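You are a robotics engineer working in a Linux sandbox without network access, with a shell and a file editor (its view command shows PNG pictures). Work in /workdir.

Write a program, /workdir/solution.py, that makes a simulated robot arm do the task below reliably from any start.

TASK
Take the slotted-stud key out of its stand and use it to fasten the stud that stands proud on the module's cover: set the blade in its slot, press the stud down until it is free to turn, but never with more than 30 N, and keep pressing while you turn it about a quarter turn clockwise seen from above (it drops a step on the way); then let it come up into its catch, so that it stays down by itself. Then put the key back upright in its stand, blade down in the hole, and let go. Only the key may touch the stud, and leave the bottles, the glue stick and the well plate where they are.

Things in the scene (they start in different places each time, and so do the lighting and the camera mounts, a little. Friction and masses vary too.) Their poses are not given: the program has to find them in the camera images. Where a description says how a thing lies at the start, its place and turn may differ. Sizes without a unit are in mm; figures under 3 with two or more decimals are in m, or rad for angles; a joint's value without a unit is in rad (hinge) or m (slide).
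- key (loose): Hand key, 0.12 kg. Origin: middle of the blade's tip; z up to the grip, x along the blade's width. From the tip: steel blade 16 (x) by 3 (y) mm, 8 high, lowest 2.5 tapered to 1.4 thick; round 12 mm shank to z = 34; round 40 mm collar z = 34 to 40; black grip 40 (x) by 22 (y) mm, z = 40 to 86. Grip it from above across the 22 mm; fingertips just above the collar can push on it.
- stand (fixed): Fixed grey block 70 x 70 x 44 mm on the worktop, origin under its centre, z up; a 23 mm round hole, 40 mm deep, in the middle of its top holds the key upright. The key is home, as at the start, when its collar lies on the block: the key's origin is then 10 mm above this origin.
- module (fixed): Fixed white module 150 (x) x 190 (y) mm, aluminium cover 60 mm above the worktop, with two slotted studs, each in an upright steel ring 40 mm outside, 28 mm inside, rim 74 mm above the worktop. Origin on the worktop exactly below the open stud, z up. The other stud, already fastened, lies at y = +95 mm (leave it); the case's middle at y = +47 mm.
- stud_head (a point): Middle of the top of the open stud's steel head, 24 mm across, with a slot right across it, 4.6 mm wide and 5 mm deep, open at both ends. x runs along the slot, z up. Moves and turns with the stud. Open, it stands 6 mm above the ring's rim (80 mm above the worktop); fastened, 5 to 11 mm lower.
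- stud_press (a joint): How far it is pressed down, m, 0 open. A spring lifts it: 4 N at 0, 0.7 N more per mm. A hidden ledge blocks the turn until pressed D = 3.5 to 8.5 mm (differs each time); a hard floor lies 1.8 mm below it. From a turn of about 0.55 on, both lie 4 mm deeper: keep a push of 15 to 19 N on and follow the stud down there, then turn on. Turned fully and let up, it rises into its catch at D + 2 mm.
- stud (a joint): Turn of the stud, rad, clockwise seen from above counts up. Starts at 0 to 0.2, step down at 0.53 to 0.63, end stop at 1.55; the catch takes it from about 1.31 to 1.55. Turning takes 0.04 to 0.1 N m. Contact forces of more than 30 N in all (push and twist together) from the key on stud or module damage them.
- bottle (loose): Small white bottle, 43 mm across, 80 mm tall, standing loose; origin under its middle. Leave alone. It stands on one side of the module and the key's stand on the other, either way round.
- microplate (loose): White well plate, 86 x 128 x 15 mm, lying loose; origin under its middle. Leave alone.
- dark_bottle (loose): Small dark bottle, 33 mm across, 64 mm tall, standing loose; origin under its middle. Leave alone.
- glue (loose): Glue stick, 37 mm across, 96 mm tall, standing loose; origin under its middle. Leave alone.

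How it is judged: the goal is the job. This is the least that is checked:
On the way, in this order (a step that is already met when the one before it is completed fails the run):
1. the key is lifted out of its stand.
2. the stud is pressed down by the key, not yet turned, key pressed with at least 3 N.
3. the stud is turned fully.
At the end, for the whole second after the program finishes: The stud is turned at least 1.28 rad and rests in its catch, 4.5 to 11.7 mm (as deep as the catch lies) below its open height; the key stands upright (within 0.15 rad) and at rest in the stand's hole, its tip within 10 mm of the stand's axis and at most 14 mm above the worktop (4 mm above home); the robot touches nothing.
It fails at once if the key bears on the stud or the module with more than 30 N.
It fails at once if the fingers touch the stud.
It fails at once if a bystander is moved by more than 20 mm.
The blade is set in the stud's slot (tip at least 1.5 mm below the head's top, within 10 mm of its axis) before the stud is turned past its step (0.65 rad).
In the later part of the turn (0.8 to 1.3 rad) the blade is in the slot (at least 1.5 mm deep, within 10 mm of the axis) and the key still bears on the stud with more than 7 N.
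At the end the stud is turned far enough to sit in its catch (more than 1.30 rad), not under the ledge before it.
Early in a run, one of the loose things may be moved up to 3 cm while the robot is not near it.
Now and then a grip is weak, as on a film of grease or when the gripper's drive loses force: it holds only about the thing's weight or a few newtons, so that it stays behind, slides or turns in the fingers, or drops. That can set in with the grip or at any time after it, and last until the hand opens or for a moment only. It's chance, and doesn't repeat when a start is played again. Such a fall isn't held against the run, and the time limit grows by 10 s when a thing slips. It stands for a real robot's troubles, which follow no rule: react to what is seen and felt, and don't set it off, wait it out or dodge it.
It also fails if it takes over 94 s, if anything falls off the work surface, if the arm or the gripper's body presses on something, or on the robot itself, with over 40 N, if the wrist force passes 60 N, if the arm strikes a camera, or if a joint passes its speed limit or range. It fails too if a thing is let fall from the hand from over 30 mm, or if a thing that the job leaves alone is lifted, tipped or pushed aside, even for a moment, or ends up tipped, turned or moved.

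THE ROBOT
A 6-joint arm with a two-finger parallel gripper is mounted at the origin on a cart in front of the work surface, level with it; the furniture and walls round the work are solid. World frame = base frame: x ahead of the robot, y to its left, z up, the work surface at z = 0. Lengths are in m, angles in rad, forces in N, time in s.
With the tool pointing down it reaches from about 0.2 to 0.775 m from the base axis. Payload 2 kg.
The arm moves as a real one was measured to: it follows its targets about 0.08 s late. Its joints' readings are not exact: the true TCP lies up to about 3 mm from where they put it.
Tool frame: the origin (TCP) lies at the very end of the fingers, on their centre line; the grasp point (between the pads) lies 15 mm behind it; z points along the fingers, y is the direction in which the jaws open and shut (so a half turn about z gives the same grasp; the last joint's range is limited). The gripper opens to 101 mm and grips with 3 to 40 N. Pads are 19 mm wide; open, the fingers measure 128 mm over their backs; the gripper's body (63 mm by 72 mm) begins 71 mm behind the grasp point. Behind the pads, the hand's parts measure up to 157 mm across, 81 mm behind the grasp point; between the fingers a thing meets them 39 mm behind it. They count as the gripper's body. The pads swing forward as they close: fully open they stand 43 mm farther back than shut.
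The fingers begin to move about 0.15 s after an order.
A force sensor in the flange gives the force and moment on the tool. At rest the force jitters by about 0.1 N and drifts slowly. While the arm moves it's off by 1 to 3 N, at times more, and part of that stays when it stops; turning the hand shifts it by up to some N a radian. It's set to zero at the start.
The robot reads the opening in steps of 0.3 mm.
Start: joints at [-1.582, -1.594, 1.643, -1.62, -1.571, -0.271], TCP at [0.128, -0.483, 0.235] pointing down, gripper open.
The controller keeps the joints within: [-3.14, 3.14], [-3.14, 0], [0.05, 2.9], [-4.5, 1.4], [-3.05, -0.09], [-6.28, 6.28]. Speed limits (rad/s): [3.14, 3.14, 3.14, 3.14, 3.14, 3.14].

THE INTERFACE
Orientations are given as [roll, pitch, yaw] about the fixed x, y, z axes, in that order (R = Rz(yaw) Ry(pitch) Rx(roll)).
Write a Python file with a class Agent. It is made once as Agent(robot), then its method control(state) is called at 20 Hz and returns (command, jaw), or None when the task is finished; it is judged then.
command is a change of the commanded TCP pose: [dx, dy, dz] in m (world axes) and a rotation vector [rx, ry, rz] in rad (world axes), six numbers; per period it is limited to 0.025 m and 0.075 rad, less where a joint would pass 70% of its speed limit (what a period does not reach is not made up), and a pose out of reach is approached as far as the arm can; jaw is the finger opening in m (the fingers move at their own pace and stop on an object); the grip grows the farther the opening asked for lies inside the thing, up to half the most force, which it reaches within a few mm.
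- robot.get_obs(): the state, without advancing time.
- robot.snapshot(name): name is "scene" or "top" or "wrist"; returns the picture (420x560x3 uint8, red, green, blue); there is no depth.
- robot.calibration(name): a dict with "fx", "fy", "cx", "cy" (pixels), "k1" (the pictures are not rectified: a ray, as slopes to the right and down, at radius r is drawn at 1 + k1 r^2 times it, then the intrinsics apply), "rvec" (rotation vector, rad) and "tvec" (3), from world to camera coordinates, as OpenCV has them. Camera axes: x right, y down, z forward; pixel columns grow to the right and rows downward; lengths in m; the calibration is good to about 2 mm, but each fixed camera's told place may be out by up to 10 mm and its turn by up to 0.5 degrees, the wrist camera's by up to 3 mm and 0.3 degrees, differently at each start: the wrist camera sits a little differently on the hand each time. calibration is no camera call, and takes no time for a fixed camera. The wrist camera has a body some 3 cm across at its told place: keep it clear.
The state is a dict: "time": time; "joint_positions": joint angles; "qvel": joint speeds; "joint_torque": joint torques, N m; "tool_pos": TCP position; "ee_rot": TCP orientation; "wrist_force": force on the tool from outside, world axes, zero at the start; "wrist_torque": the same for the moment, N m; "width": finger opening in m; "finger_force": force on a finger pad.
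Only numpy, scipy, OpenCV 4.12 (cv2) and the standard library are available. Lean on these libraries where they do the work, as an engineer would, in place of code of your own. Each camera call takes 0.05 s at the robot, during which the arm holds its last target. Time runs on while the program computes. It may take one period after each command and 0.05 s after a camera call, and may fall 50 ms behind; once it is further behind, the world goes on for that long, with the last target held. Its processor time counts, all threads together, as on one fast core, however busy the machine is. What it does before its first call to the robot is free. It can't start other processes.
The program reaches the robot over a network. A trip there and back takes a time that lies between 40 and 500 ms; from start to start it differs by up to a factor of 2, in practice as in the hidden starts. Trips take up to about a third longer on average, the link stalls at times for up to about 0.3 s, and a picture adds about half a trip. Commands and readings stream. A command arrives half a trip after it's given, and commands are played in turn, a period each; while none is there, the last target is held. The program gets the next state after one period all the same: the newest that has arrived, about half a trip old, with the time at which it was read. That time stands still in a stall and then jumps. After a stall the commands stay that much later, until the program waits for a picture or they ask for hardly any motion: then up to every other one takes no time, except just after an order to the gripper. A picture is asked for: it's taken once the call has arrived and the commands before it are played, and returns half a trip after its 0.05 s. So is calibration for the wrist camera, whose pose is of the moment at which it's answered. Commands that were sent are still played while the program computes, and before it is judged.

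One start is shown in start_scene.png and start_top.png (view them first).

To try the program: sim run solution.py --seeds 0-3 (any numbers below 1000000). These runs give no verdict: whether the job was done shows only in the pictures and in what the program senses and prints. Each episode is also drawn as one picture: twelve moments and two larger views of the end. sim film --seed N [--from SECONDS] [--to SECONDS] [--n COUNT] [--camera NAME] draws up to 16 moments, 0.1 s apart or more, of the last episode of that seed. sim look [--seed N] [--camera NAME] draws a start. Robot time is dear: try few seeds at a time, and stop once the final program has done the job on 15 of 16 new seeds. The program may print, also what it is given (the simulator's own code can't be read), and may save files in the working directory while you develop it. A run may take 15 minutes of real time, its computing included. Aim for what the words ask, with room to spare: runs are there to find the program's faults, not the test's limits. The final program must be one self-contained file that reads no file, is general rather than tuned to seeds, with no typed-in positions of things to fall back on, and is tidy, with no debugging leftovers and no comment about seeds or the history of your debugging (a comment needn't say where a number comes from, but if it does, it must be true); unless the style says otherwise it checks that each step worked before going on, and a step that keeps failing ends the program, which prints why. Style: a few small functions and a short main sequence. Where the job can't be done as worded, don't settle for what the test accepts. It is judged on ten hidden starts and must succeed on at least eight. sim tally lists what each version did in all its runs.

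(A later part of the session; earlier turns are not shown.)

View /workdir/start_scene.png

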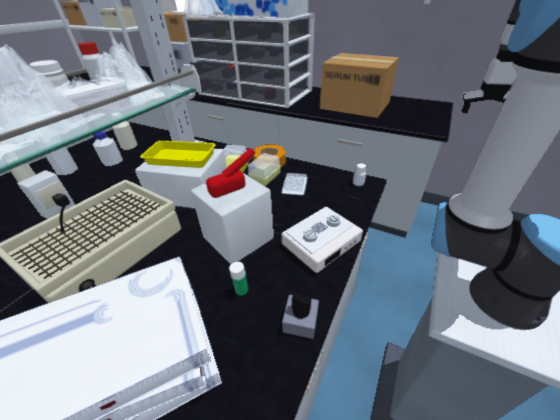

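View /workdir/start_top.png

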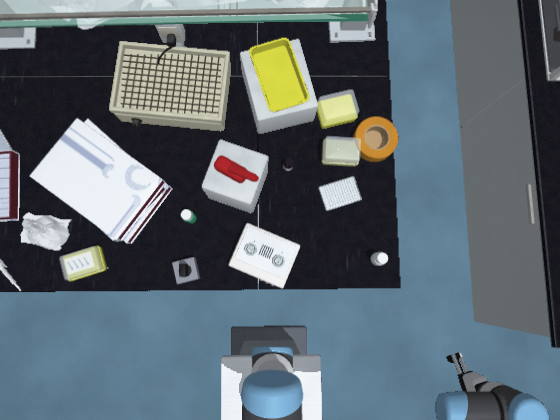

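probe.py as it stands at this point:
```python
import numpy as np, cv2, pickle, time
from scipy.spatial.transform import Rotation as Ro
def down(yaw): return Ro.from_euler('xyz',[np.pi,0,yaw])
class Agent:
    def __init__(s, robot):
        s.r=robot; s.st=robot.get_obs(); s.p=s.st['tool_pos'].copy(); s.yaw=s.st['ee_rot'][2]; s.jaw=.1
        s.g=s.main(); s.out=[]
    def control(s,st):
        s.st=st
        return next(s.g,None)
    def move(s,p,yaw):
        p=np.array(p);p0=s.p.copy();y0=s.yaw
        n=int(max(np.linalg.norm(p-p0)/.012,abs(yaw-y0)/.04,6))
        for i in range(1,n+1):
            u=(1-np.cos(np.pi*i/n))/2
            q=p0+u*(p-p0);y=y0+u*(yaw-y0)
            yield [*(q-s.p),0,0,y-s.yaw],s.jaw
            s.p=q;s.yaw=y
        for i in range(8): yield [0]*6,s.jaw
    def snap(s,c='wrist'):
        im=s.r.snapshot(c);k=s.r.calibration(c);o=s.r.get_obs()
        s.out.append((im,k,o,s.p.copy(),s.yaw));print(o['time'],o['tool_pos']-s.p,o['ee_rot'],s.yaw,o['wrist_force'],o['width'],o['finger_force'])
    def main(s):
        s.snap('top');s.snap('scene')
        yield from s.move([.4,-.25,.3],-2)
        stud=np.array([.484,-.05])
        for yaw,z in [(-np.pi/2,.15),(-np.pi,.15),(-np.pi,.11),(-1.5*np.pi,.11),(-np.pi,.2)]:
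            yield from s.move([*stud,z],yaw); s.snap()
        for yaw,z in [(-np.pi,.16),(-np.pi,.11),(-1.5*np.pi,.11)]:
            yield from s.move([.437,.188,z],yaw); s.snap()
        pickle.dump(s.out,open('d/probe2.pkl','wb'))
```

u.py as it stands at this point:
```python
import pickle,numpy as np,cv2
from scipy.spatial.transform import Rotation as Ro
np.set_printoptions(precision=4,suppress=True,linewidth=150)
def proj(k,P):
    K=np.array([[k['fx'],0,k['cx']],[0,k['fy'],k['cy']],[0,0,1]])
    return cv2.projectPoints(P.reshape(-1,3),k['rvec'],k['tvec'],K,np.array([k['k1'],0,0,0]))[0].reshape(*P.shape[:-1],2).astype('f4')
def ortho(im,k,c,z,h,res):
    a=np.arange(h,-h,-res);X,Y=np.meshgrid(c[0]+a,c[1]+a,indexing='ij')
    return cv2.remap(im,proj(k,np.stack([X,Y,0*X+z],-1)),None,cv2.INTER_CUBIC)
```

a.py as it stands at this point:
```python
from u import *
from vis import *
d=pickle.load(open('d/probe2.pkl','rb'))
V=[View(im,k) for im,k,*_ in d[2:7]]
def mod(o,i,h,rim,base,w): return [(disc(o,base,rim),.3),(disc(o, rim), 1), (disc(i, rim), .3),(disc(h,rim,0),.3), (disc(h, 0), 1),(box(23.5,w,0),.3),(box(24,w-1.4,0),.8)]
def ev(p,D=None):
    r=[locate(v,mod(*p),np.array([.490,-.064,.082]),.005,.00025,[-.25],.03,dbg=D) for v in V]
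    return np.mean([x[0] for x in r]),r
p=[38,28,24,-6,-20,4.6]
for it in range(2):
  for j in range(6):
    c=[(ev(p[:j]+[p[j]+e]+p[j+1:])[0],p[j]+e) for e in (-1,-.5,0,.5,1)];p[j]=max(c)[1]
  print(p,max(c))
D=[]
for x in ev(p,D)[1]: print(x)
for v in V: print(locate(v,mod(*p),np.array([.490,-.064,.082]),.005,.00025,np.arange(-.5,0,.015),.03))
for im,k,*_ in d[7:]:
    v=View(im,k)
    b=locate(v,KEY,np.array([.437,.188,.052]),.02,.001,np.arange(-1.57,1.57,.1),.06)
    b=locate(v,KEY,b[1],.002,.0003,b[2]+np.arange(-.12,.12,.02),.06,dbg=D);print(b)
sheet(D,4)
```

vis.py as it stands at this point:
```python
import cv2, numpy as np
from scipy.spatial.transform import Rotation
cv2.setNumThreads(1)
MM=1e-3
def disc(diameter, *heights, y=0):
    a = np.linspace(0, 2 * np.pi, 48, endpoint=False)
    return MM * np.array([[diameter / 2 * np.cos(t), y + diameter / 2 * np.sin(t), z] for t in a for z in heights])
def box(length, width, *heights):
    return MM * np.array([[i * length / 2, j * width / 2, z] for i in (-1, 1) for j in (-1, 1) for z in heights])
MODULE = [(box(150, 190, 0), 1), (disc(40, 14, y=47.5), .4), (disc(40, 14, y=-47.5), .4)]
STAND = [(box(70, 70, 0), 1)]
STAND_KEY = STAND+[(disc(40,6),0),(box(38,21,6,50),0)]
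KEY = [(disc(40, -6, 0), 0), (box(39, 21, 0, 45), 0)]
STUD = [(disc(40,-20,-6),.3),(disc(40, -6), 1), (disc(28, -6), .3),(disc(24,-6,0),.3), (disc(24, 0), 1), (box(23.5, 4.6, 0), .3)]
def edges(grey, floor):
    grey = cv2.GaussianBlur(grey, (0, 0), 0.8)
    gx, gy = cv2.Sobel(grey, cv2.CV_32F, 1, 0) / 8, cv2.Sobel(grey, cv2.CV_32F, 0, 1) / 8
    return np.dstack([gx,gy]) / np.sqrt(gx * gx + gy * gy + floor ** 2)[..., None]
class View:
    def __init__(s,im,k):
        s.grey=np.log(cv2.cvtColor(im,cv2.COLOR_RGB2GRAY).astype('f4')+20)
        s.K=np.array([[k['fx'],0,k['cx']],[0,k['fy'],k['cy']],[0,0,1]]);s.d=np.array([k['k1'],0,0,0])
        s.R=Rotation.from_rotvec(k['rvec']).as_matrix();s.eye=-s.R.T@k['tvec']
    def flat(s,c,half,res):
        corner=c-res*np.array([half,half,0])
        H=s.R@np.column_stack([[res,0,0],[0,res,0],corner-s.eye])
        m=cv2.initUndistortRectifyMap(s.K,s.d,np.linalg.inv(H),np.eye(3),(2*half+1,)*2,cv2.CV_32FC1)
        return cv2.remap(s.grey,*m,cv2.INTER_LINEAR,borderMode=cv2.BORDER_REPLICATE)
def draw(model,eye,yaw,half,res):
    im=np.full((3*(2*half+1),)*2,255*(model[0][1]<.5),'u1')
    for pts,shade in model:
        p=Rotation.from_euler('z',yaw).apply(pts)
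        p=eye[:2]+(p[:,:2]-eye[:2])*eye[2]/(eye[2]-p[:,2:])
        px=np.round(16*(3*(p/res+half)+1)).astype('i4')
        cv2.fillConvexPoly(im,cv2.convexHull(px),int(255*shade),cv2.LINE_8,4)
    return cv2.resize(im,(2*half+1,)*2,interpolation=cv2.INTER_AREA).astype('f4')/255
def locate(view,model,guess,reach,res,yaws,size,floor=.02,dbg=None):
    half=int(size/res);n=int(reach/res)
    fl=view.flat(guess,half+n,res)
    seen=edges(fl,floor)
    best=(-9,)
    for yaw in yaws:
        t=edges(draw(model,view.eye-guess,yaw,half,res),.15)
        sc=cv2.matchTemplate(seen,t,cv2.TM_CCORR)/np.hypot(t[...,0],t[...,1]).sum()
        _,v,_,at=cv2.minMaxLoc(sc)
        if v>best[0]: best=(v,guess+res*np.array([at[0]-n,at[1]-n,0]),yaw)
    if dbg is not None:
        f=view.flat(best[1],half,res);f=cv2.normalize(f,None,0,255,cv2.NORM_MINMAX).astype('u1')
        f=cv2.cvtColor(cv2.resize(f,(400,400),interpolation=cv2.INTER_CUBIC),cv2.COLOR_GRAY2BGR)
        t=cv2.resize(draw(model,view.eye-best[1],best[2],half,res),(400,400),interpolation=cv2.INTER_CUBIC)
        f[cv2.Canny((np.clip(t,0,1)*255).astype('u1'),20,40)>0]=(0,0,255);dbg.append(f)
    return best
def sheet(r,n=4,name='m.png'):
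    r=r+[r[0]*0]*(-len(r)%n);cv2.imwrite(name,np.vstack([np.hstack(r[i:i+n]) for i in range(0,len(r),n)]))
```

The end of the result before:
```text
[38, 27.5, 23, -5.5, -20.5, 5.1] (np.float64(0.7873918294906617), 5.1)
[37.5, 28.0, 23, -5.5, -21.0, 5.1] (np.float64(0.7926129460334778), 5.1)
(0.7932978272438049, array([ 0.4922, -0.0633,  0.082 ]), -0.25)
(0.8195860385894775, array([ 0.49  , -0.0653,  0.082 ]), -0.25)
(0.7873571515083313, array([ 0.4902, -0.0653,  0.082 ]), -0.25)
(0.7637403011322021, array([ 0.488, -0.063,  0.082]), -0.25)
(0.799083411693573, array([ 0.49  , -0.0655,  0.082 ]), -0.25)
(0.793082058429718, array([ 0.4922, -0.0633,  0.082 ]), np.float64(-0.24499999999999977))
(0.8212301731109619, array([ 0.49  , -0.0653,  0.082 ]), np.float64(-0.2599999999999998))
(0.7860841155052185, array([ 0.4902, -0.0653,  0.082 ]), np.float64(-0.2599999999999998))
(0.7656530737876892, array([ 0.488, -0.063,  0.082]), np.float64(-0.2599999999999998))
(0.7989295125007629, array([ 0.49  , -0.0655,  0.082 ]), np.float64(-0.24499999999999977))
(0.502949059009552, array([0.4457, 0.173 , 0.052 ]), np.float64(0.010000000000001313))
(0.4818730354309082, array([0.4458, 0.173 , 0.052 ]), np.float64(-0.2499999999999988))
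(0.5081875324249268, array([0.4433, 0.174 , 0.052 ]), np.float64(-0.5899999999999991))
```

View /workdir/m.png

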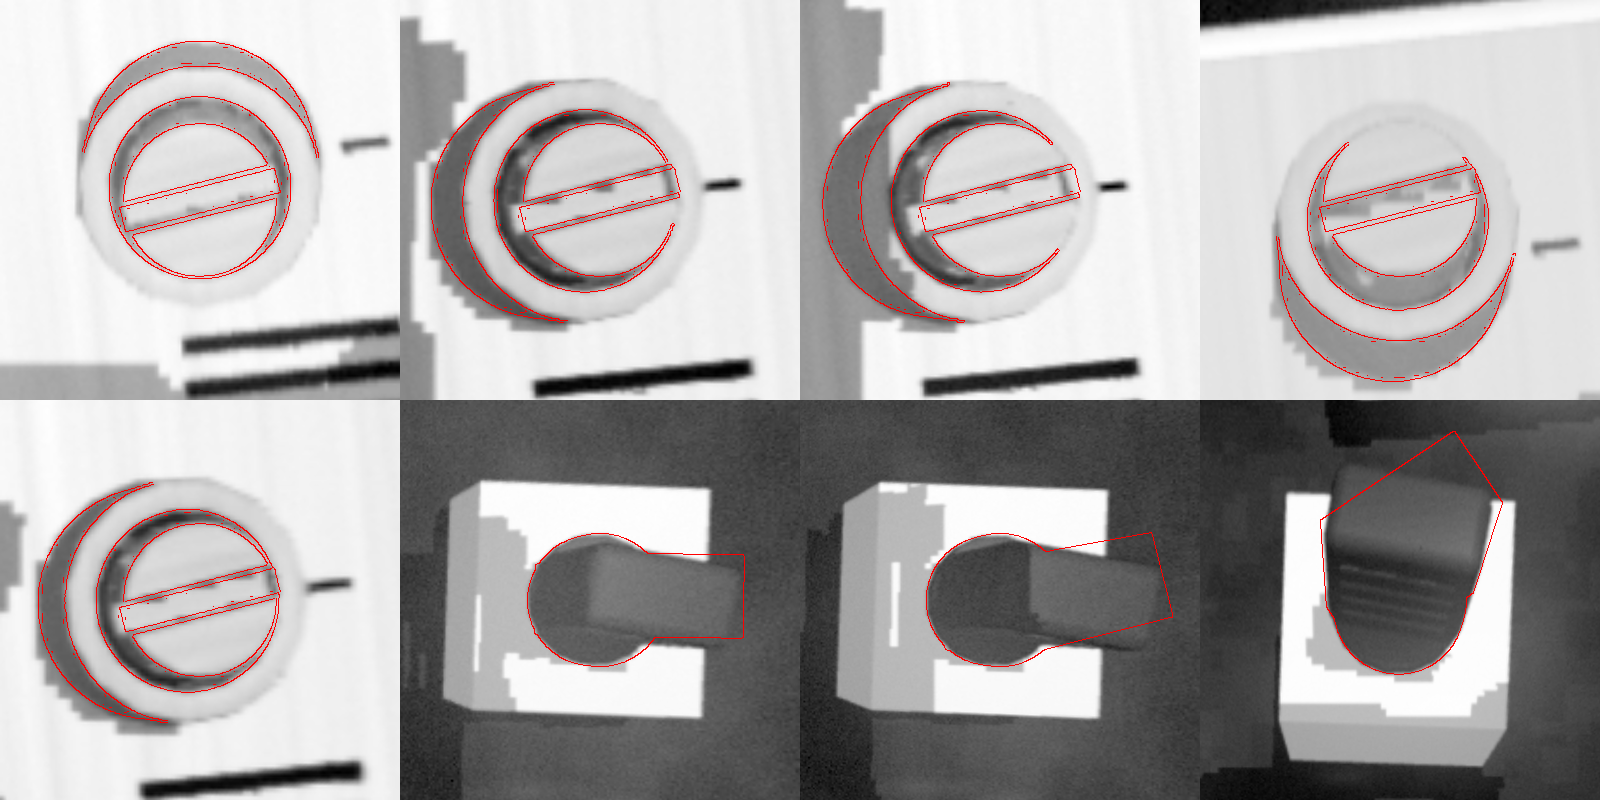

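```bash
cd /workdir; python - <<'E'
s=open('vis.py').read()
s=s.replace("def edges(grey, floor):","def edges(grey, floor, power):")
s=s.replace("return np.dstack([gx,gy]) / np.sqrt(gx * gx + gy * gy + floor ** 2)[..., None]","g=((gx+1j*gy)/np.sqrt(gx * gx + gy * gy + floor ** 2))**power\n    return np.dstack([g.real,g.imag])")
s=s.replace("floor=.02,dbg","floor=.02,power=1,dbg").replace("edges(fl,floor)","edges(fl,floor,power)").replace(",.15)",",.15,power)")
s+='''
STUD=[(disc(38,-20,-6),.3),(disc(38, -6), 1), (disc(28, -6), .3),(disc(23.5,-6,0),.3), (disc(23.5, 0), 1),(box(23,5,0),.3),(box(23.5,3.6,0),.8)]
'''
open('vis.py','w').write(s)
E
cat vis.py > probe.py; cat >> probe.py <<'E'
import pickle
np.set_printoptions(precision=4,suppress=True)
def rz(a): return Rotation.from_euler('z',a)
class Agent:
    def __init__(s, robot):
        s.r=robot; s.st=robot.get_obs(); s.p=s.st['tool_pos'].copy(); s.yaw=s.st['ee_rot'][2]; s.jaw=.07
        s.g=s.main(); s.out=[]; s.log=[]
    def control(s,st):
        s.st=st
        c=next(s.g,None)
        s.log.append([st['time'],*s.p,s.yaw,*st['tool_pos'],st['ee_rot'][2],*st['wrist_force'],*st['wrist_torque'],st['width'],st['finger_force']])
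        if c is None or len(s.log)%40==0: pickle.dump((s.out,np.array(s.log)),open('d/probe3.pkl','wb'))
        return c
    def step(s,d=(0,0,0),a=0):
        s.p=s.p+d;s.yaw+=a
        yield [*d,0,0,a],s.jaw
    def hold(s,n):
        for i in range(n): yield from s.step()
    def move(s,p,yaw):
        p=np.array(p);p0=s.p.copy();y0=s.yaw
        n=int(max(np.linalg.norm(p-p0)/.012,abs(yaw-y0)/.045,10))
        for i in range(1,n+1):
            u=(1-np.cos(np.pi*i/n))/2
            yield from s.step(p0+u*(p-p0)-s.p,y0+u*(yaw-y0)-s.yaw)
        yield from s.hold(5)
    def snap(s,c='wrist'):
        im=s.r.snapshot(c);k=s.r.calibration(c);o=s.r.get_obs()
        s.out.append((im,k,o,s.p.copy(),s.yaw))
        return View(im,k)
    def push(s,F,v,lim):
        f0=s.f0
        while s.st['wrist_force'][2]-f0<F and s.p[2]>lim: yield from s.step((0,0,-v))
        yield from s.hold(10)
        print('push',s.st['time'],s.p,s.st['tool_pos'],s.st['wrist_force'],f0)
    def main(s):
        v=s.snap('top')
        m=locate(v,MODULE,np.array([.3,0,.06]),.5,.004,np.arange(-1.57,1.57,.08),.13,.1)
        st=locate(v,STAND_KEY,np.array([.3,0,.044]),.5,.004,np.arange(-.78,.78,.15),.06,.1);print(m,st)
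        g=m[1]+rz(m[2]).apply([0,-.0475,.02])
        yield from s.move([.4,-.25,.25],m[2])
        yield from s.move(g+[0,0,.17],m[2])
        B=[]
        for y in (m[2]-.1,m[2]-.1-np.pi):
            yield from s.move(g+[0,0,.05],y);v=s.snap()
            b=locate(v,STUD,g,.025,.0005,m[2]+np.arange(-.3,.15,.1),.03)
            b=locate(v,STUD,b[1],.001,.0002,b[2]+np.arange(-.12,.12,.02),.03);print(b);B.append(b);g=b[1]
        stud=(B[0][1]+B[1][1])/2;slot=(B[0][2]+B[1][2])/2-np.pi;e=rz(-s.yaw).apply(B[1][1]-stud);print(stud,e)
        yield from s.move([*st[1][:2],.13],-np.pi+st[2]);v=s.snap()
        b=locate(v,KEY,st[1]+[0,0,.006],.025,.001,np.arange(-1.57,1.57,.1),.06,power=2)
        b=locate(v,KEY,b[1],.002,.0003,b[2]+np.arange(-.12,.12,.02),.06,power=2);print(b)
        key=b[1]-rz(s.yaw).apply(e);ky=b[2]-np.pi
        s.jaw=.027
        yield from s.move(key+[0,0,.07],ky)
        yield from s.move(key+[0,0,.006],ky)
        yield from s.hold(6);s.f0=s.st['wrist_force'][2]
        yield from s.push(8,.0001,.04)
        yield from s.move(s.p+[0,0,.002],ky)
        s.jaw=.01
        yield from s.hold(14);s.snap()
        yield from s.move(s.p+[0,0,.08],ky);s.snap()
        yield from s.move(stud+[0,0,.055],slot);s.snap()
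        yield from s.move(stud+[0,0,.042],slot);s.snap()
        yield from s.hold(6);s.f0=s.st['wrist_force'][2]
        yield from s.push(3,.0002,.1)
        yield from s.push(15,.0001,.095);s.snap()
        for i in range(120):
            f=s.st['wrist_force'][2]-s.f0
            yield from s.step((0,0,np.clip((f-16)*1e-5,-.0002,.0002)),-.015 if f>13 and s.yaw>slot-1.35 else 0)
        s.snap()
        yield from s.move(s.p+[0,0,.03],s.yaw);s.snap()
E
sim run probe.py --seeds 1; cat > pl.py <<'E'
import numpy as np,cv2
def plot(t,series,name='p.png',W=1500,H=150):
    out=[]
    for lab,ys in series:
        im=np.full((H,W,3),255,'u1');ys=np.atleast_2d(ys);lo,hi=ys.min(),ys.max()+1e-9
        for s in range(int(t[0]),int(t[-1])+1):
            x=int((s-t[0])/(t[-1]-t[0])*W);cv2.line(im,(x,0),(x,H),(230,)*3);cv2.putText(im,str(s),(x,H-3),0,.35,(99,)*3)
        for y,c in zip(ys,[(0,0,255),(0,160,0),(255,0,0)]):
            cv2.polylines(im,[np.c_[(t-t[0])/(t[-1]-t[0])*W,(hi-y)/(hi-lo)*(H-10)+5].astype('i4')],False,c)
        cv2.putText(im,f'{lab} {lo:.3f}..{hi:.3f}',(5,14),0,.5,(0,0,0));im[-1]=0;out.append(im)
    cv2.imwrite(name,np.vstack(out))
E
cat > a.py <<'E'
from u import *
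from pl import *
from vis import sheet
o,L=pickle.load(open('d/probe3.pkl','rb'))
sheet([x[0][...,::-1] for x in o[1:]],4)
L=L[L[:,0]>11]
plot(L[:,0],[('z',np.clip(L[:,[3,7]].T*1e3,0,130)),('dz',np.clip((L[:,7]-L[:,3])*1e3,-3,3)),('yaw',L[:,4]),('fz',L[:,11]),('fxy',L[:,9:11].T),('tq',L[:,12:15].T),('w',np.clip(L[:,15],0,.03)*1e3),('ff',L[:,16])])
E
python a.py
```

View /workdir/m.png

View /workdir/p.png

```text
seed 1: ran (37.68 s, 0.8 s of it while the program computed)
  peaks (forces smoothed over 0.04 s; joint_speed as a share of its limit): {'wrist_N': 16.7, 'joint_speed': 0.45}
  printed:
    (0.751952052116394, array([0.488, 0.   , 0.06 ]), np.float64(-0.12999999999999878)) (0.8325050473213196, array([0.44 , 0.188, 0.044]), np.float64(-0.029999999999999916))
    (0.7778571248054504, array([ 0.4897, -0.061 ,  0.08  ]), np.float64(-0.24999999999999872))
    (0.7366332411766052, array([ 0.4907, -0.0655,  0.08  ]), np.float64(-0.26999999999999874))
    [ 0.4902 -0.0632  0.08  ] [-0.001   0.0021  0.    ]
    (0.6470422744750977, array([0.446 , 0.1729, 0.05  ]), np.float64(0.1900000000000015))
    push 16.7 [0.4451 0.175  0.0476] [0.4451 0.175  0.0482] [-13.5614  -0.1305  15.1625] -0.12956829266854528
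    push 24.6333 [ 0.4902 -0.0632  0.114 ] [ 0.4903 -0.0633  0.1142] [-6.993   3.4105  3.3654] -0.6584214492769122
    push 28.8833 [ 0.4902 -0.0632  0.1065] [ 0.4908 -0.0635  0.1076] [-9.2981  3.8438 16.5534] -0.6584214492769122
seed 1 drawn, picture: /workdir/pics/film_3_1.png
1 run
```

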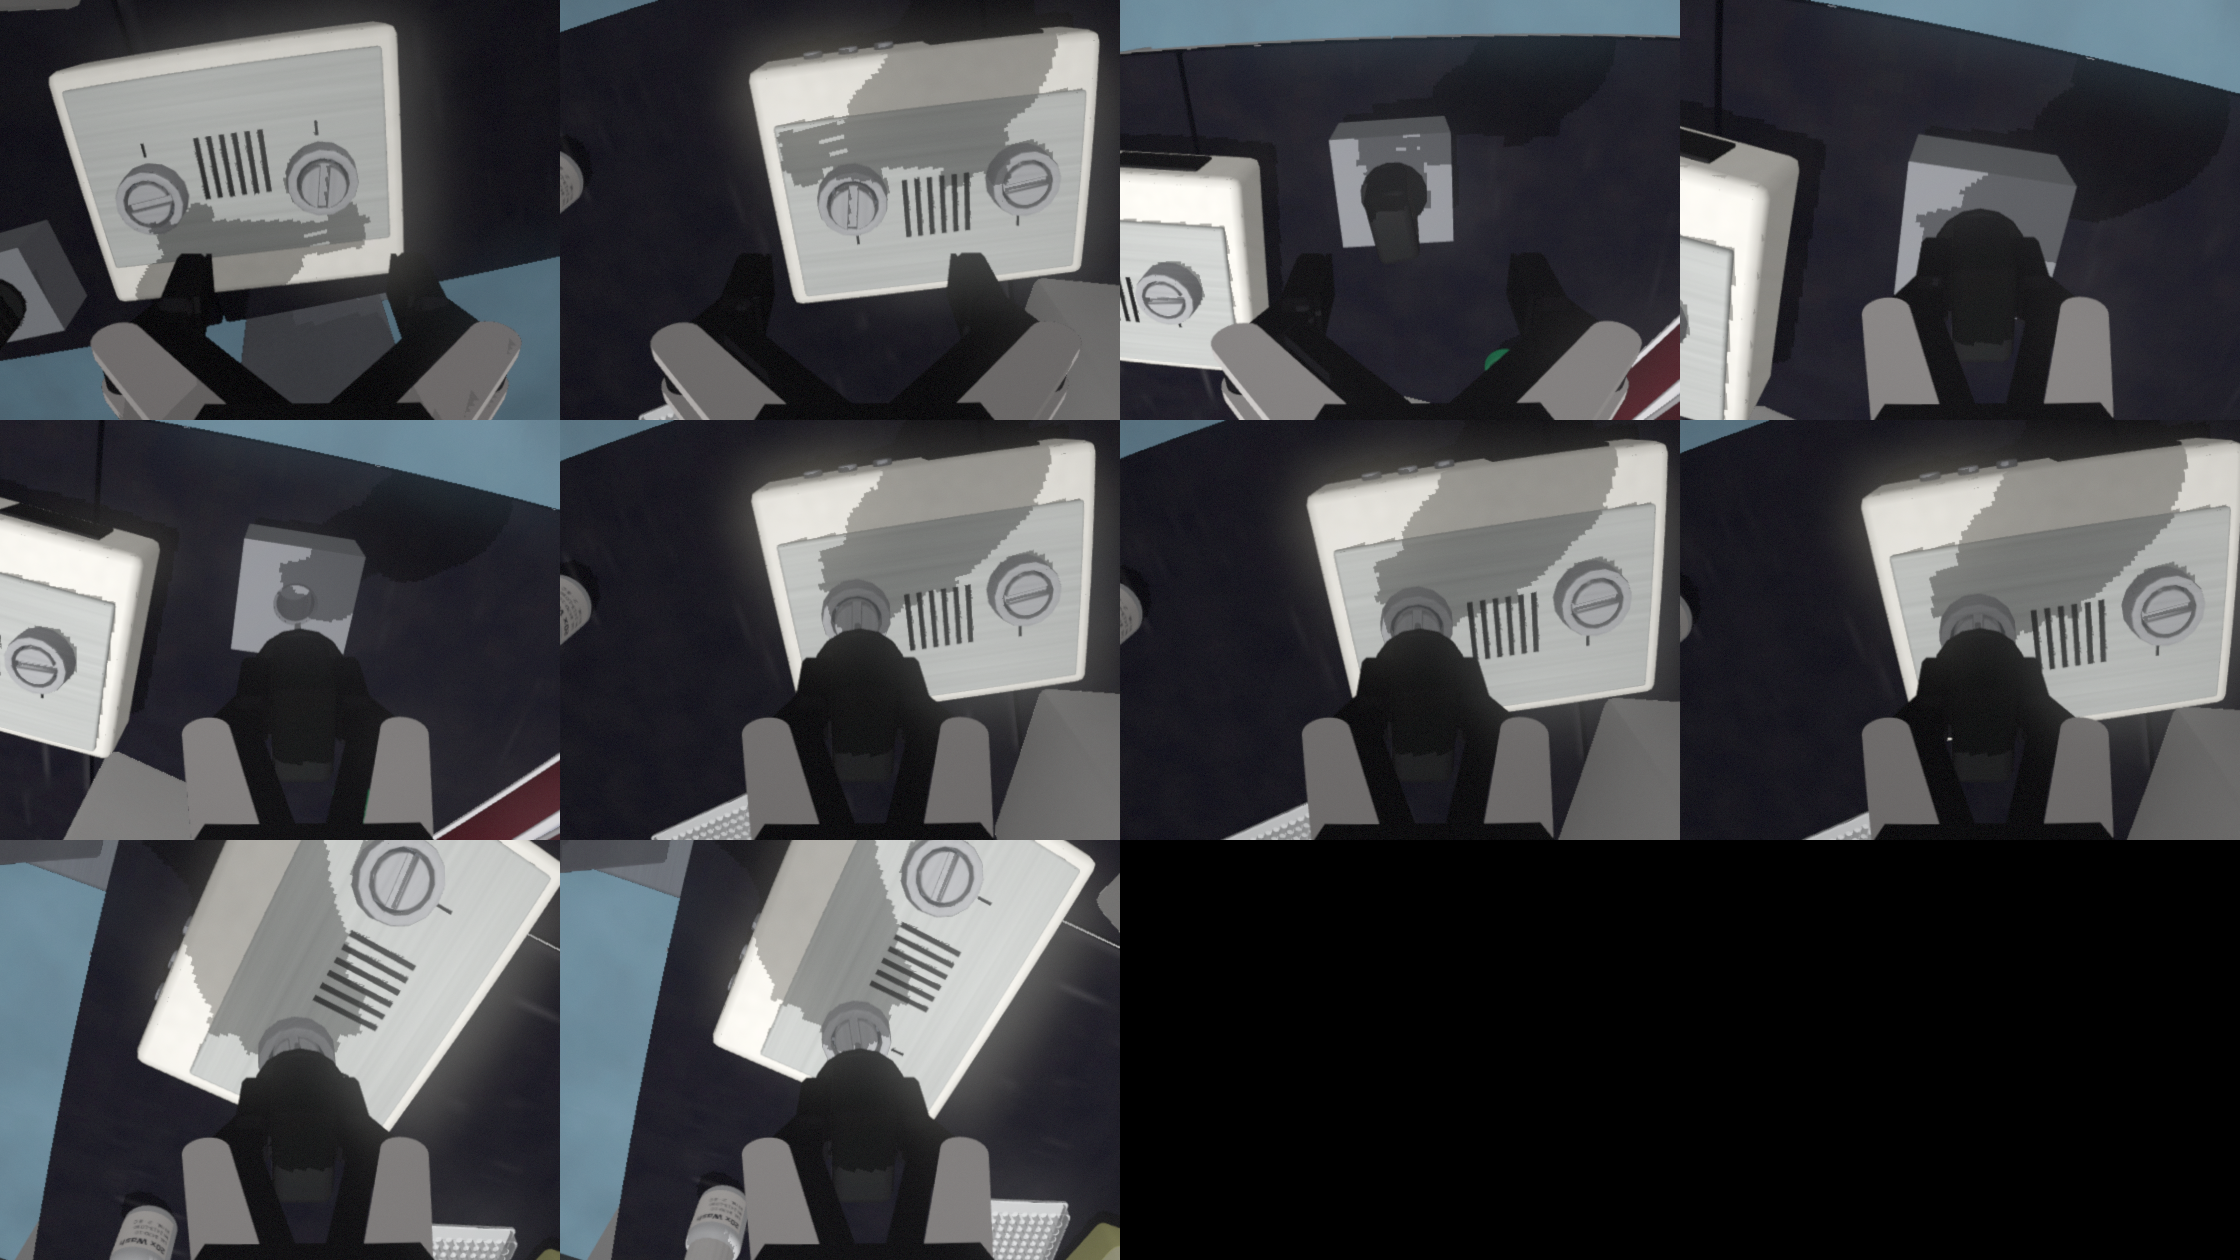

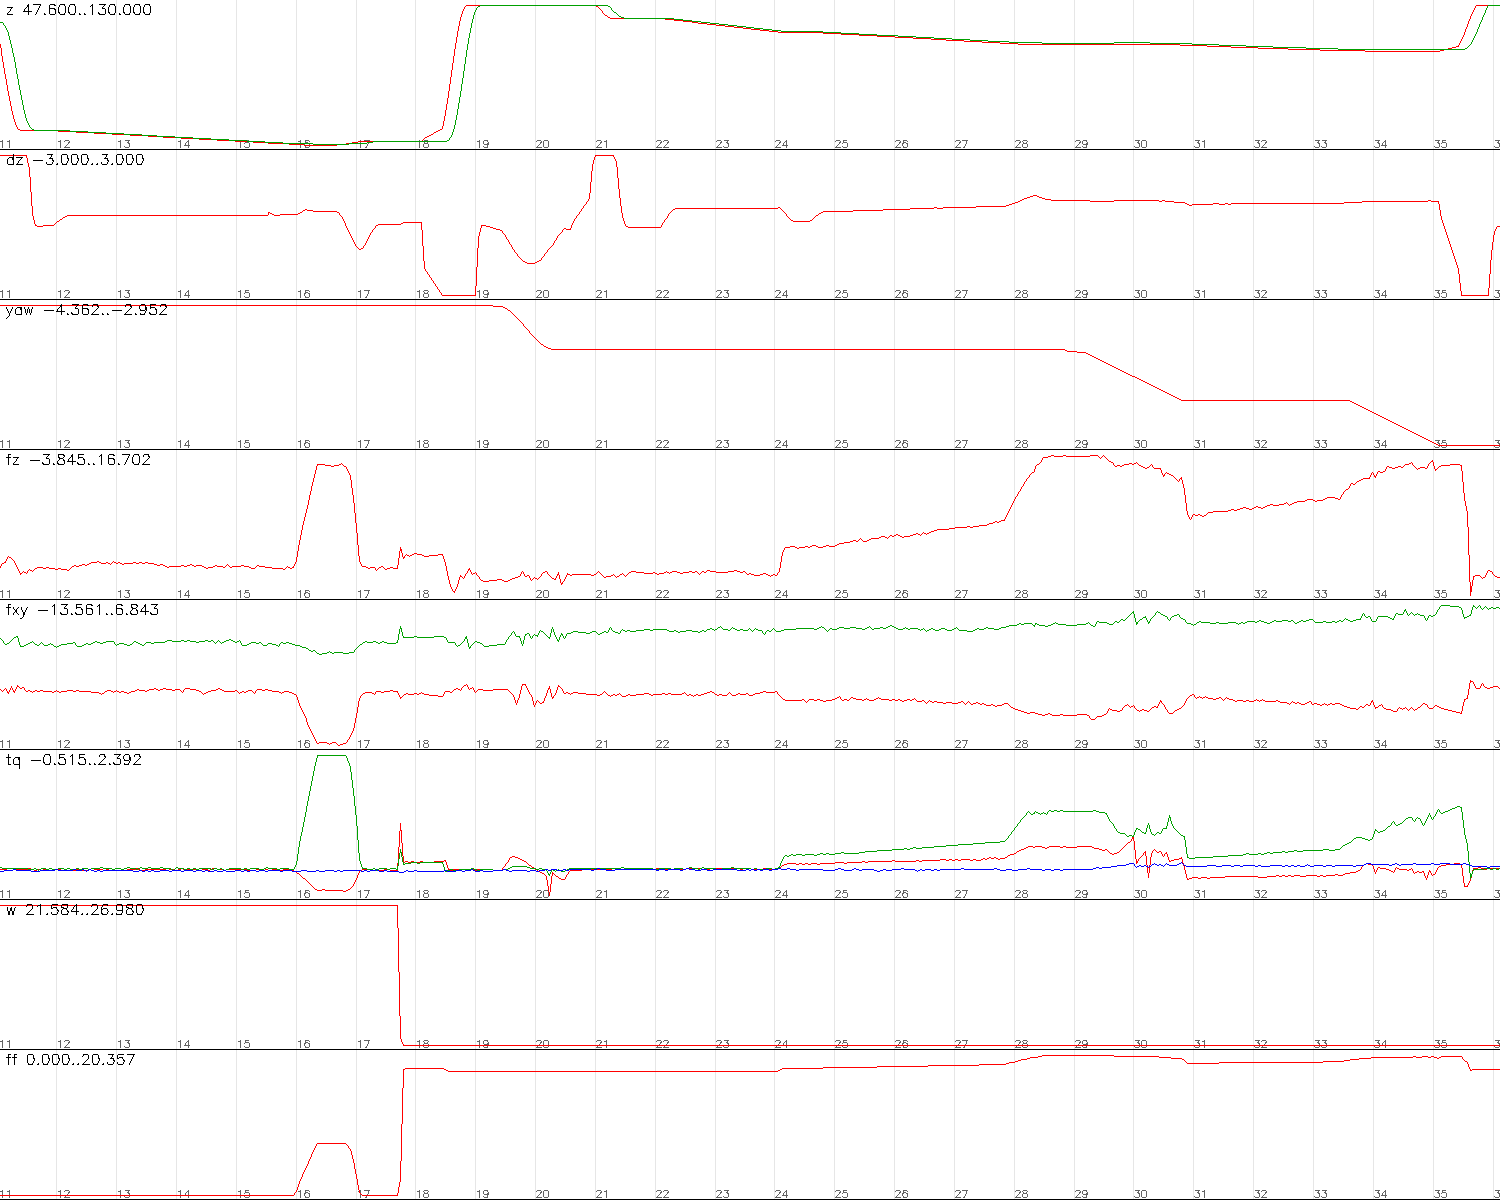

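```bash
cd /workdir; cat > a.py <<'E'
from u import *
from vis import *
o,L=pickle.load(open('d/probe3.pkl','rb'))
v=View(*o[0][:2])
m=locate(v,MODULE,np.array([.488,0,.06]),.01,.0015,np.arange(-.2,0,.005),.13,.05);print(m)
for x in o[1:3]:
  v=View(*x[:2]);print(locate(v,MODULE,np.array([.494,-.016,.06]),.015,.0007,np.arange(-.2,0,.005),.13,.05))
print('t zc z turnc turn fx fy fz tx ty tz')
for r in L[(L[:,0]>27.5)&(L[:,0]<35.6)][::2]:
    print('%.2f %.2f %.2f | %.3f %.3f | %.1f %.1f %.1f | %.2f %.2f %.3f | %.2f %.2f'%(r[0],r[3]*1e3,r[7]*1e3,m[2]-np.pi-r[4],(m[2]-np.pi-r[8])%(2*np.pi),*r[9:15],(r[5]-r[1])*1e3,(r[6]-r[2])*1e3))
COL=[(disc(40,-6,0),0),(box(19,50,0,30),0)]
D=[]
for im,k,ob,p,y in o[4:]:
    b=locate(View(im,k),COL,ob['tool_pos']+[0,0,.0004],.008,.0002,[y],.03,dbg=D);print(b[0],Ro.from_euler('z',-y).apply(b[1]-ob['tool_pos'])*1e3)
sheet(D)
E
python a.py
```

View /workdir/m.png

```text
(0.8771402835845947, array([ 0.488 , -0.0015,  0.06  ]), np.float64(-0.09999999999999992))
(0.4886937141418457, array([ 0.4982, -0.0181,  0.06  ]), np.float64(-0.08999999999999991))
(0.5270602703094482, array([ 0.4905, -0.016 ,  0.06  ]), np.float64(-0.09499999999999992))
t zc z turnc turn fx fy fz tx ty tz
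27.53 108.10 108.88 | 0.160 0.160 | -7.7 3.5 6.4 | 0.22 0.57 0.007 | 0.18 -0.07
27.63 107.90 108.70 | 0.160 0.160 | -7.7 3.4 6.7 | 0.24 0.57 0.018 | 0.19 -0.07
27.73 107.70 108.50 | 0.160 0.160 | -7.8 3.3 6.8 | 0.23 0.57 0.010 | 0.19 -0.07
27.83 107.50 108.31 | 0.160 0.160 | -7.5 3.6 7.1 | 0.24 0.60 0.002 | 0.20 -0.07
27.93 107.30 108.18 | 0.160 0.160 | -8.0 3.9 8.8 | 0.32 0.74 0.017 | 0.24 -0.08
28.03 107.10 108.07 | 0.160 0.160 | -8.3 3.9 10.6 | 0.37 0.91 -0.003 | 0.28 -0.10
28.13 106.90 107.97 | 0.160 0.160 | -8.7 4.0 12.1 | 0.43 1.08 0.011 | 0.32 -0.12
28.23 106.70 107.86 | 0.160 0.160 | -9.0 4.2 13.5 | 0.50 1.22 0.025 | 0.36 -0.13
28.33 106.50 107.76 | 0.160 0.160 | -8.8 3.8 14.3 | 0.47 1.18 0.019 | 0.42 -0.16
28.43 106.50 107.66 | 0.160 0.160 | -9.1 3.8 15.6 | 0.50 1.16 0.016 | 0.50 -0.19
28.53 106.50 107.59 | 0.160 0.160 | -9.1 3.8 16.4 | 0.44 1.16 0.016 | 0.56 -0.21
28.63 106.50 107.56 | 0.160 0.160 | -9.2 4.0 16.7 | 0.49 1.21 0.000 | 0.57 -0.22
28.73 106.50 107.57 | 0.160 0.160 | -9.3 3.9 16.5 | 0.49 1.23 0.012 | 0.57 -0.22
28.83 106.50 107.57 | 0.160 0.160 | -9.2 4.0 16.6 | 0.49 1.23 0.025 | 0.57 -0.22
29.19 106.52 107.57 | 0.190 0.160 | -9.1 4.0 16.5 | 0.50 1.23 0.022 | 0.57 -0.22
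29.29 106.55 107.57 | 0.220 0.166 | -9.8 3.8 16.7 | 0.49 1.22 0.018 | 0.57 -0.22
29.39 106.57 107.58 | 0.250 0.191 | -9.4 4.4 16.6 | 0.46 1.21 0.057 | 0.57 -0.23
29.49 106.59 107.59 | 0.280 0.220 | -9.3 4.3 16.6 | 0.42 1.21 0.054 | 0.56 -0.23
29.59 106.61 107.61 | 0.310 0.250 | -8.2 4.0 15.7 | 0.37 1.04 0.057 | 0.57 -0.24
29.69 106.61 107.64 | 0.340 0.280 | -8.5 4.4 15.0 | 0.35 0.86 0.073 | 0.62 -0.25
29.79 106.60 107.64 | 0.370 0.310 | -8.5 4.8 15.0 | 0.44 0.76 0.089 | 0.65 -0.22
29.89 106.60 107.64 | 0.400 0.340 | -7.6 5.0 15.3 | 0.55 0.71 0.114 | 0.67 -0.18
29.99 106.60 107.64 | 0.430 0.370 | -7.9 5.9 15.3 | 0.70 0.70 0.148 | 0.68 -0.13
30.09 106.60 107.64 | 0.460 0.400 | -8.6 4.6 15.2 | 0.24 0.84 0.098 | 0.62 -0.30
30.19 106.59 107.64 | 0.490 0.430 | -8.5 5.2 14.7 | 0.38 0.77 0.095 | 0.64 -0.25
30.29 106.59 107.62 | 0.520 0.460 | -8.3 4.8 15.3 | 0.35 0.77 0.105 | 0.63 -0.25
30.39 106.57 107.60 | 0.550 0.490 | -8.1 5.9 14.7 | 0.36 0.78 0.105 | 0.62 -0.27
30.49 106.55 107.59 | 0.580 0.520 | -7.7 5.4 13.6 | 0.28 0.86 0.085 | 0.60 -0.29
30.59 106.52 107.55 | 0.610 0.550 | -8.9 4.6 13.9 | 0.18 1.14 0.091 | 0.57 -0.29
30.69 106.49 107.45 | 0.640 0.580 | -8.5 5.3 13.3 | 0.22 0.83 0.093 | 0.51 -0.26
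30.79 106.44 107.40 | 0.670 0.610 | -8.1 4.9 13.5 | 0.27 0.72 0.152 | 0.52 -0.22
30.89 106.33 107.21 | 0.670 0.640 | -6.8 4.2 8.0 | -0.20 0.26 0.073 | 0.43 -0.27
30.99 106.18 107.04 | 0.670 0.665 | -6.2 3.8 7.9 | -0.15 0.23 0.069 | 0.40 -0.27
31.09 106.03 106.93 | 0.670 0.669 | -6.4 4.4 8.0 | -0.17 0.26 0.085 | 0.40 -0.27
31.19 105.88 106.77 | 0.670 0.670 | -6.5 4.3 7.9 | -0.14 0.25 0.067 | 0.40 -0.27
31.29 105.74 106.64 | 0.670 0.670 | -6.7 4.1 8.3 | -0.14 0.27 0.104 | 0.41 -0.27
31.39 105.60 106.50 | 0.670 0.670 | -6.8 4.3 8.4 | -0.16 0.28 0.086 | 0.41 -0.28
31.49 105.46 106.36 | 0.670 0.670 | -7.1 4.1 8.4 | -0.16 0.28 0.089 | 0.42 -0.28
31.59 105.32 106.22 | 0.670 0.670 | -6.9 4.4 8.6 | -0.13 0.30 0.093 | 0.42 -0.28
31.69 105.19 106.09 | 0.670 0.670 | -7.3 4.3 8.5 | -0.14 0.30 0.107 | 0.42 -0.28
31.79 105.06 105.96 | 0.670 0.670 | -7.1 4.2 8.9 | -0.13 0.30 0.082 | 0.42 -0.28
31.89 104.93 105.83 | 0.670 0.670 | -7.1 4.4 8.8 | -0.14 0.34 0.092 | 0.43 -0.29
31.99 104.80 105.71 | 0.670 0.670 | -7.3 4.4 8.9 | -0.13 0.34 0.091 | 0.43 -0.29
32.09 104.67 105.59 | 0.670 0.670 | -7.2 4.6 9.1 | -0.14 0.34 0.092 | 0.43 -0.29
32.19 104.55 105.45 | 0.670 0.670 | -7.2 4.3 9.2 | -0.14 0.34 0.085 | 0.43 -0.29
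32.29 104.43 105.34 | 0.670 0.670 | -7.2 4.3 9.4 | -0.13 0.34 0.093 | 0.44 -0.29
32.39 104.30 105.22 | 0.670 0.670 | -7.1 4.4 9.3 | -0.12 0.37 0.087 | 0.44 -0.29
32.48 104.19 105.11 | 0.670 0.670 | -7.3 4.6 9.4 | -0.11 0.38 0.080 | 0.44 -0.30
32.59 104.07 104.99 | 0.670 0.670 | -7.6 4.4 9.3 | -0.12 0.38 0.085 | 0.45 -0.30
32.69 103.96 104.88 | 0.670 0.670 | -7.6 4.2 9.7 | -0.12 0.40 0.086 | 0.45 -0.30
32.79 103.85 104.76 | 0.670 0.670 | -7.7 4.5 9.8 | -0.12 0.39 0.085 | 0.45 -0.30
32.89 103.74 104.66 | 0.670 0.670 | -7.4 4.5 10.1 | -0.12 0.40 0.111 | 0.46 -0.30
32.99 103.64 104.55 | 0.670 0.670 | -7.6 4.7 10.2 | -0.11 0.41 0.082 | 0.46 -0.30
33.09 103.53 104.45 | 0.670 0.670 | -7.6 4.2 10.0 | -0.13 0.41 0.092 | 0.46 -0.31
33.19 103.42 104.34 | 0.670 0.670 | -7.5 4.4 10.2 | -0.13 0.42 0.083 | 0.46 -0.30
33.29 103.33 104.24 | 0.670 0.670 | -7.5 4.3 10.5 | -0.11 0.42 0.091 | 0.47 -0.31
33.39 103.23 104.14 | 0.670 0.670 | -7.4 4.2 10.3 | -0.09 0.42 0.095 | 0.47 -0.31
33.49 103.13 104.06 | 0.670 0.670 | -7.8 4.5 10.9 | -0.10 0.49 0.095 | 0.48 -0.31
33.59 103.06 104.01 | 0.670 0.670 | -8.1 4.6 11.8 | -0.06 0.56 0.089 | 0.50 -0.32
33.69 103.00 103.97 | 0.700 0.670 | -8.2 4.6 12.4 | -0.05 0.65 0.080 | 0.52 -0.33
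33.79 102.95 103.93 | 0.730 0.675 | -8.0 4.8 13.0 | 0.02 0.68 0.099 | 0.54 -0.33
33.89 102.91 103.90 | 0.760 0.700 | -7.7 5.1 13.3 | 0.15 0.64 0.147 | 0.58 -0.29
33.99 102.88 103.88 | 0.790 0.730 | -7.0 4.5 14.1 | 0.11 0.67 0.116 | 0.58 -0.32
34.09 102.84 103.86 | 0.820 0.760 | -8.0 5.1 14.2 | 0.05 0.78 0.127 | 0.57 -0.35
34.19 102.82 103.84 | 0.850 0.790 | -8.3 5.1 14.2 | 0.04 0.83 0.116 | 0.57 -0.36
34.29 102.81 103.83 | 0.880 0.820 | -8.4 4.9 14.8 | 0.00 0.92 0.103 | 0.57 -0.37
34.39 102.80 103.82 | 0.910 0.850 | -8.6 5.6 14.8 | 0.05 0.93 0.133 | 0.57 -0.37
34.49 102.79 103.81 | 0.940 0.880 | -8.4 5.5 14.9 | 0.02 0.99 0.117 | 0.56 -0.38
34.59 102.79 103.80 | 0.970 0.910 | -8.6 5.4 15.3 | 0.00 1.10 0.125 | 0.56 -0.39
34.69 102.79 103.80 | 1.000 0.940 | -8.5 5.3 15.0 | -0.07 1.00 0.143 | 0.55 -0.39
34.79 102.78 103.79 | 1.030 0.970 | -7.9 5.2 14.9 | -0.04 1.06 0.116 | 0.54 -0.38
34.89 102.77 103.78 | 1.060 1.000 | -7.7 4.6 14.7 | -0.20 1.03 0.128 | 0.53 -0.38
34.99 102.78 103.78 | 1.090 1.030 | -8.3 5.2 15.8 | -0.11 1.06 0.133 | 0.53 -0.39
35.09 102.76 103.78 | 1.120 1.060 | -8.0 6.2 14.9 | 0.06 1.25 0.124 | 0.54 -0.43
35.42 105.63 103.73 | 1.120 1.120 | -8.9 6.6 15.3 | 0.15 1.33 0.122 | 0.47 -0.34
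35.52 113.13 103.95 | 1.120 1.120 | -7.0 4.8 10.3 | -0.33 0.78 0.129 | 0.39 -0.36
0.6440008282661438 [-1.896   1.7903  0.4   ]
0.5355474948883057 [-1.9338  1.5939  0.4   ]
0.6363422870635986 [-2.5498  1.8052  0.4   ]
0.6313583850860596 [-2.1632  1.908   0.4   ]
0.6804860830307007 [-2.1118  1.7147  0.4   ]
0.5764007568359375 [-2.098   1.8326  0.4   ]
0.5798327326774597 [-2.2171  2.0891  0.4   ]
```

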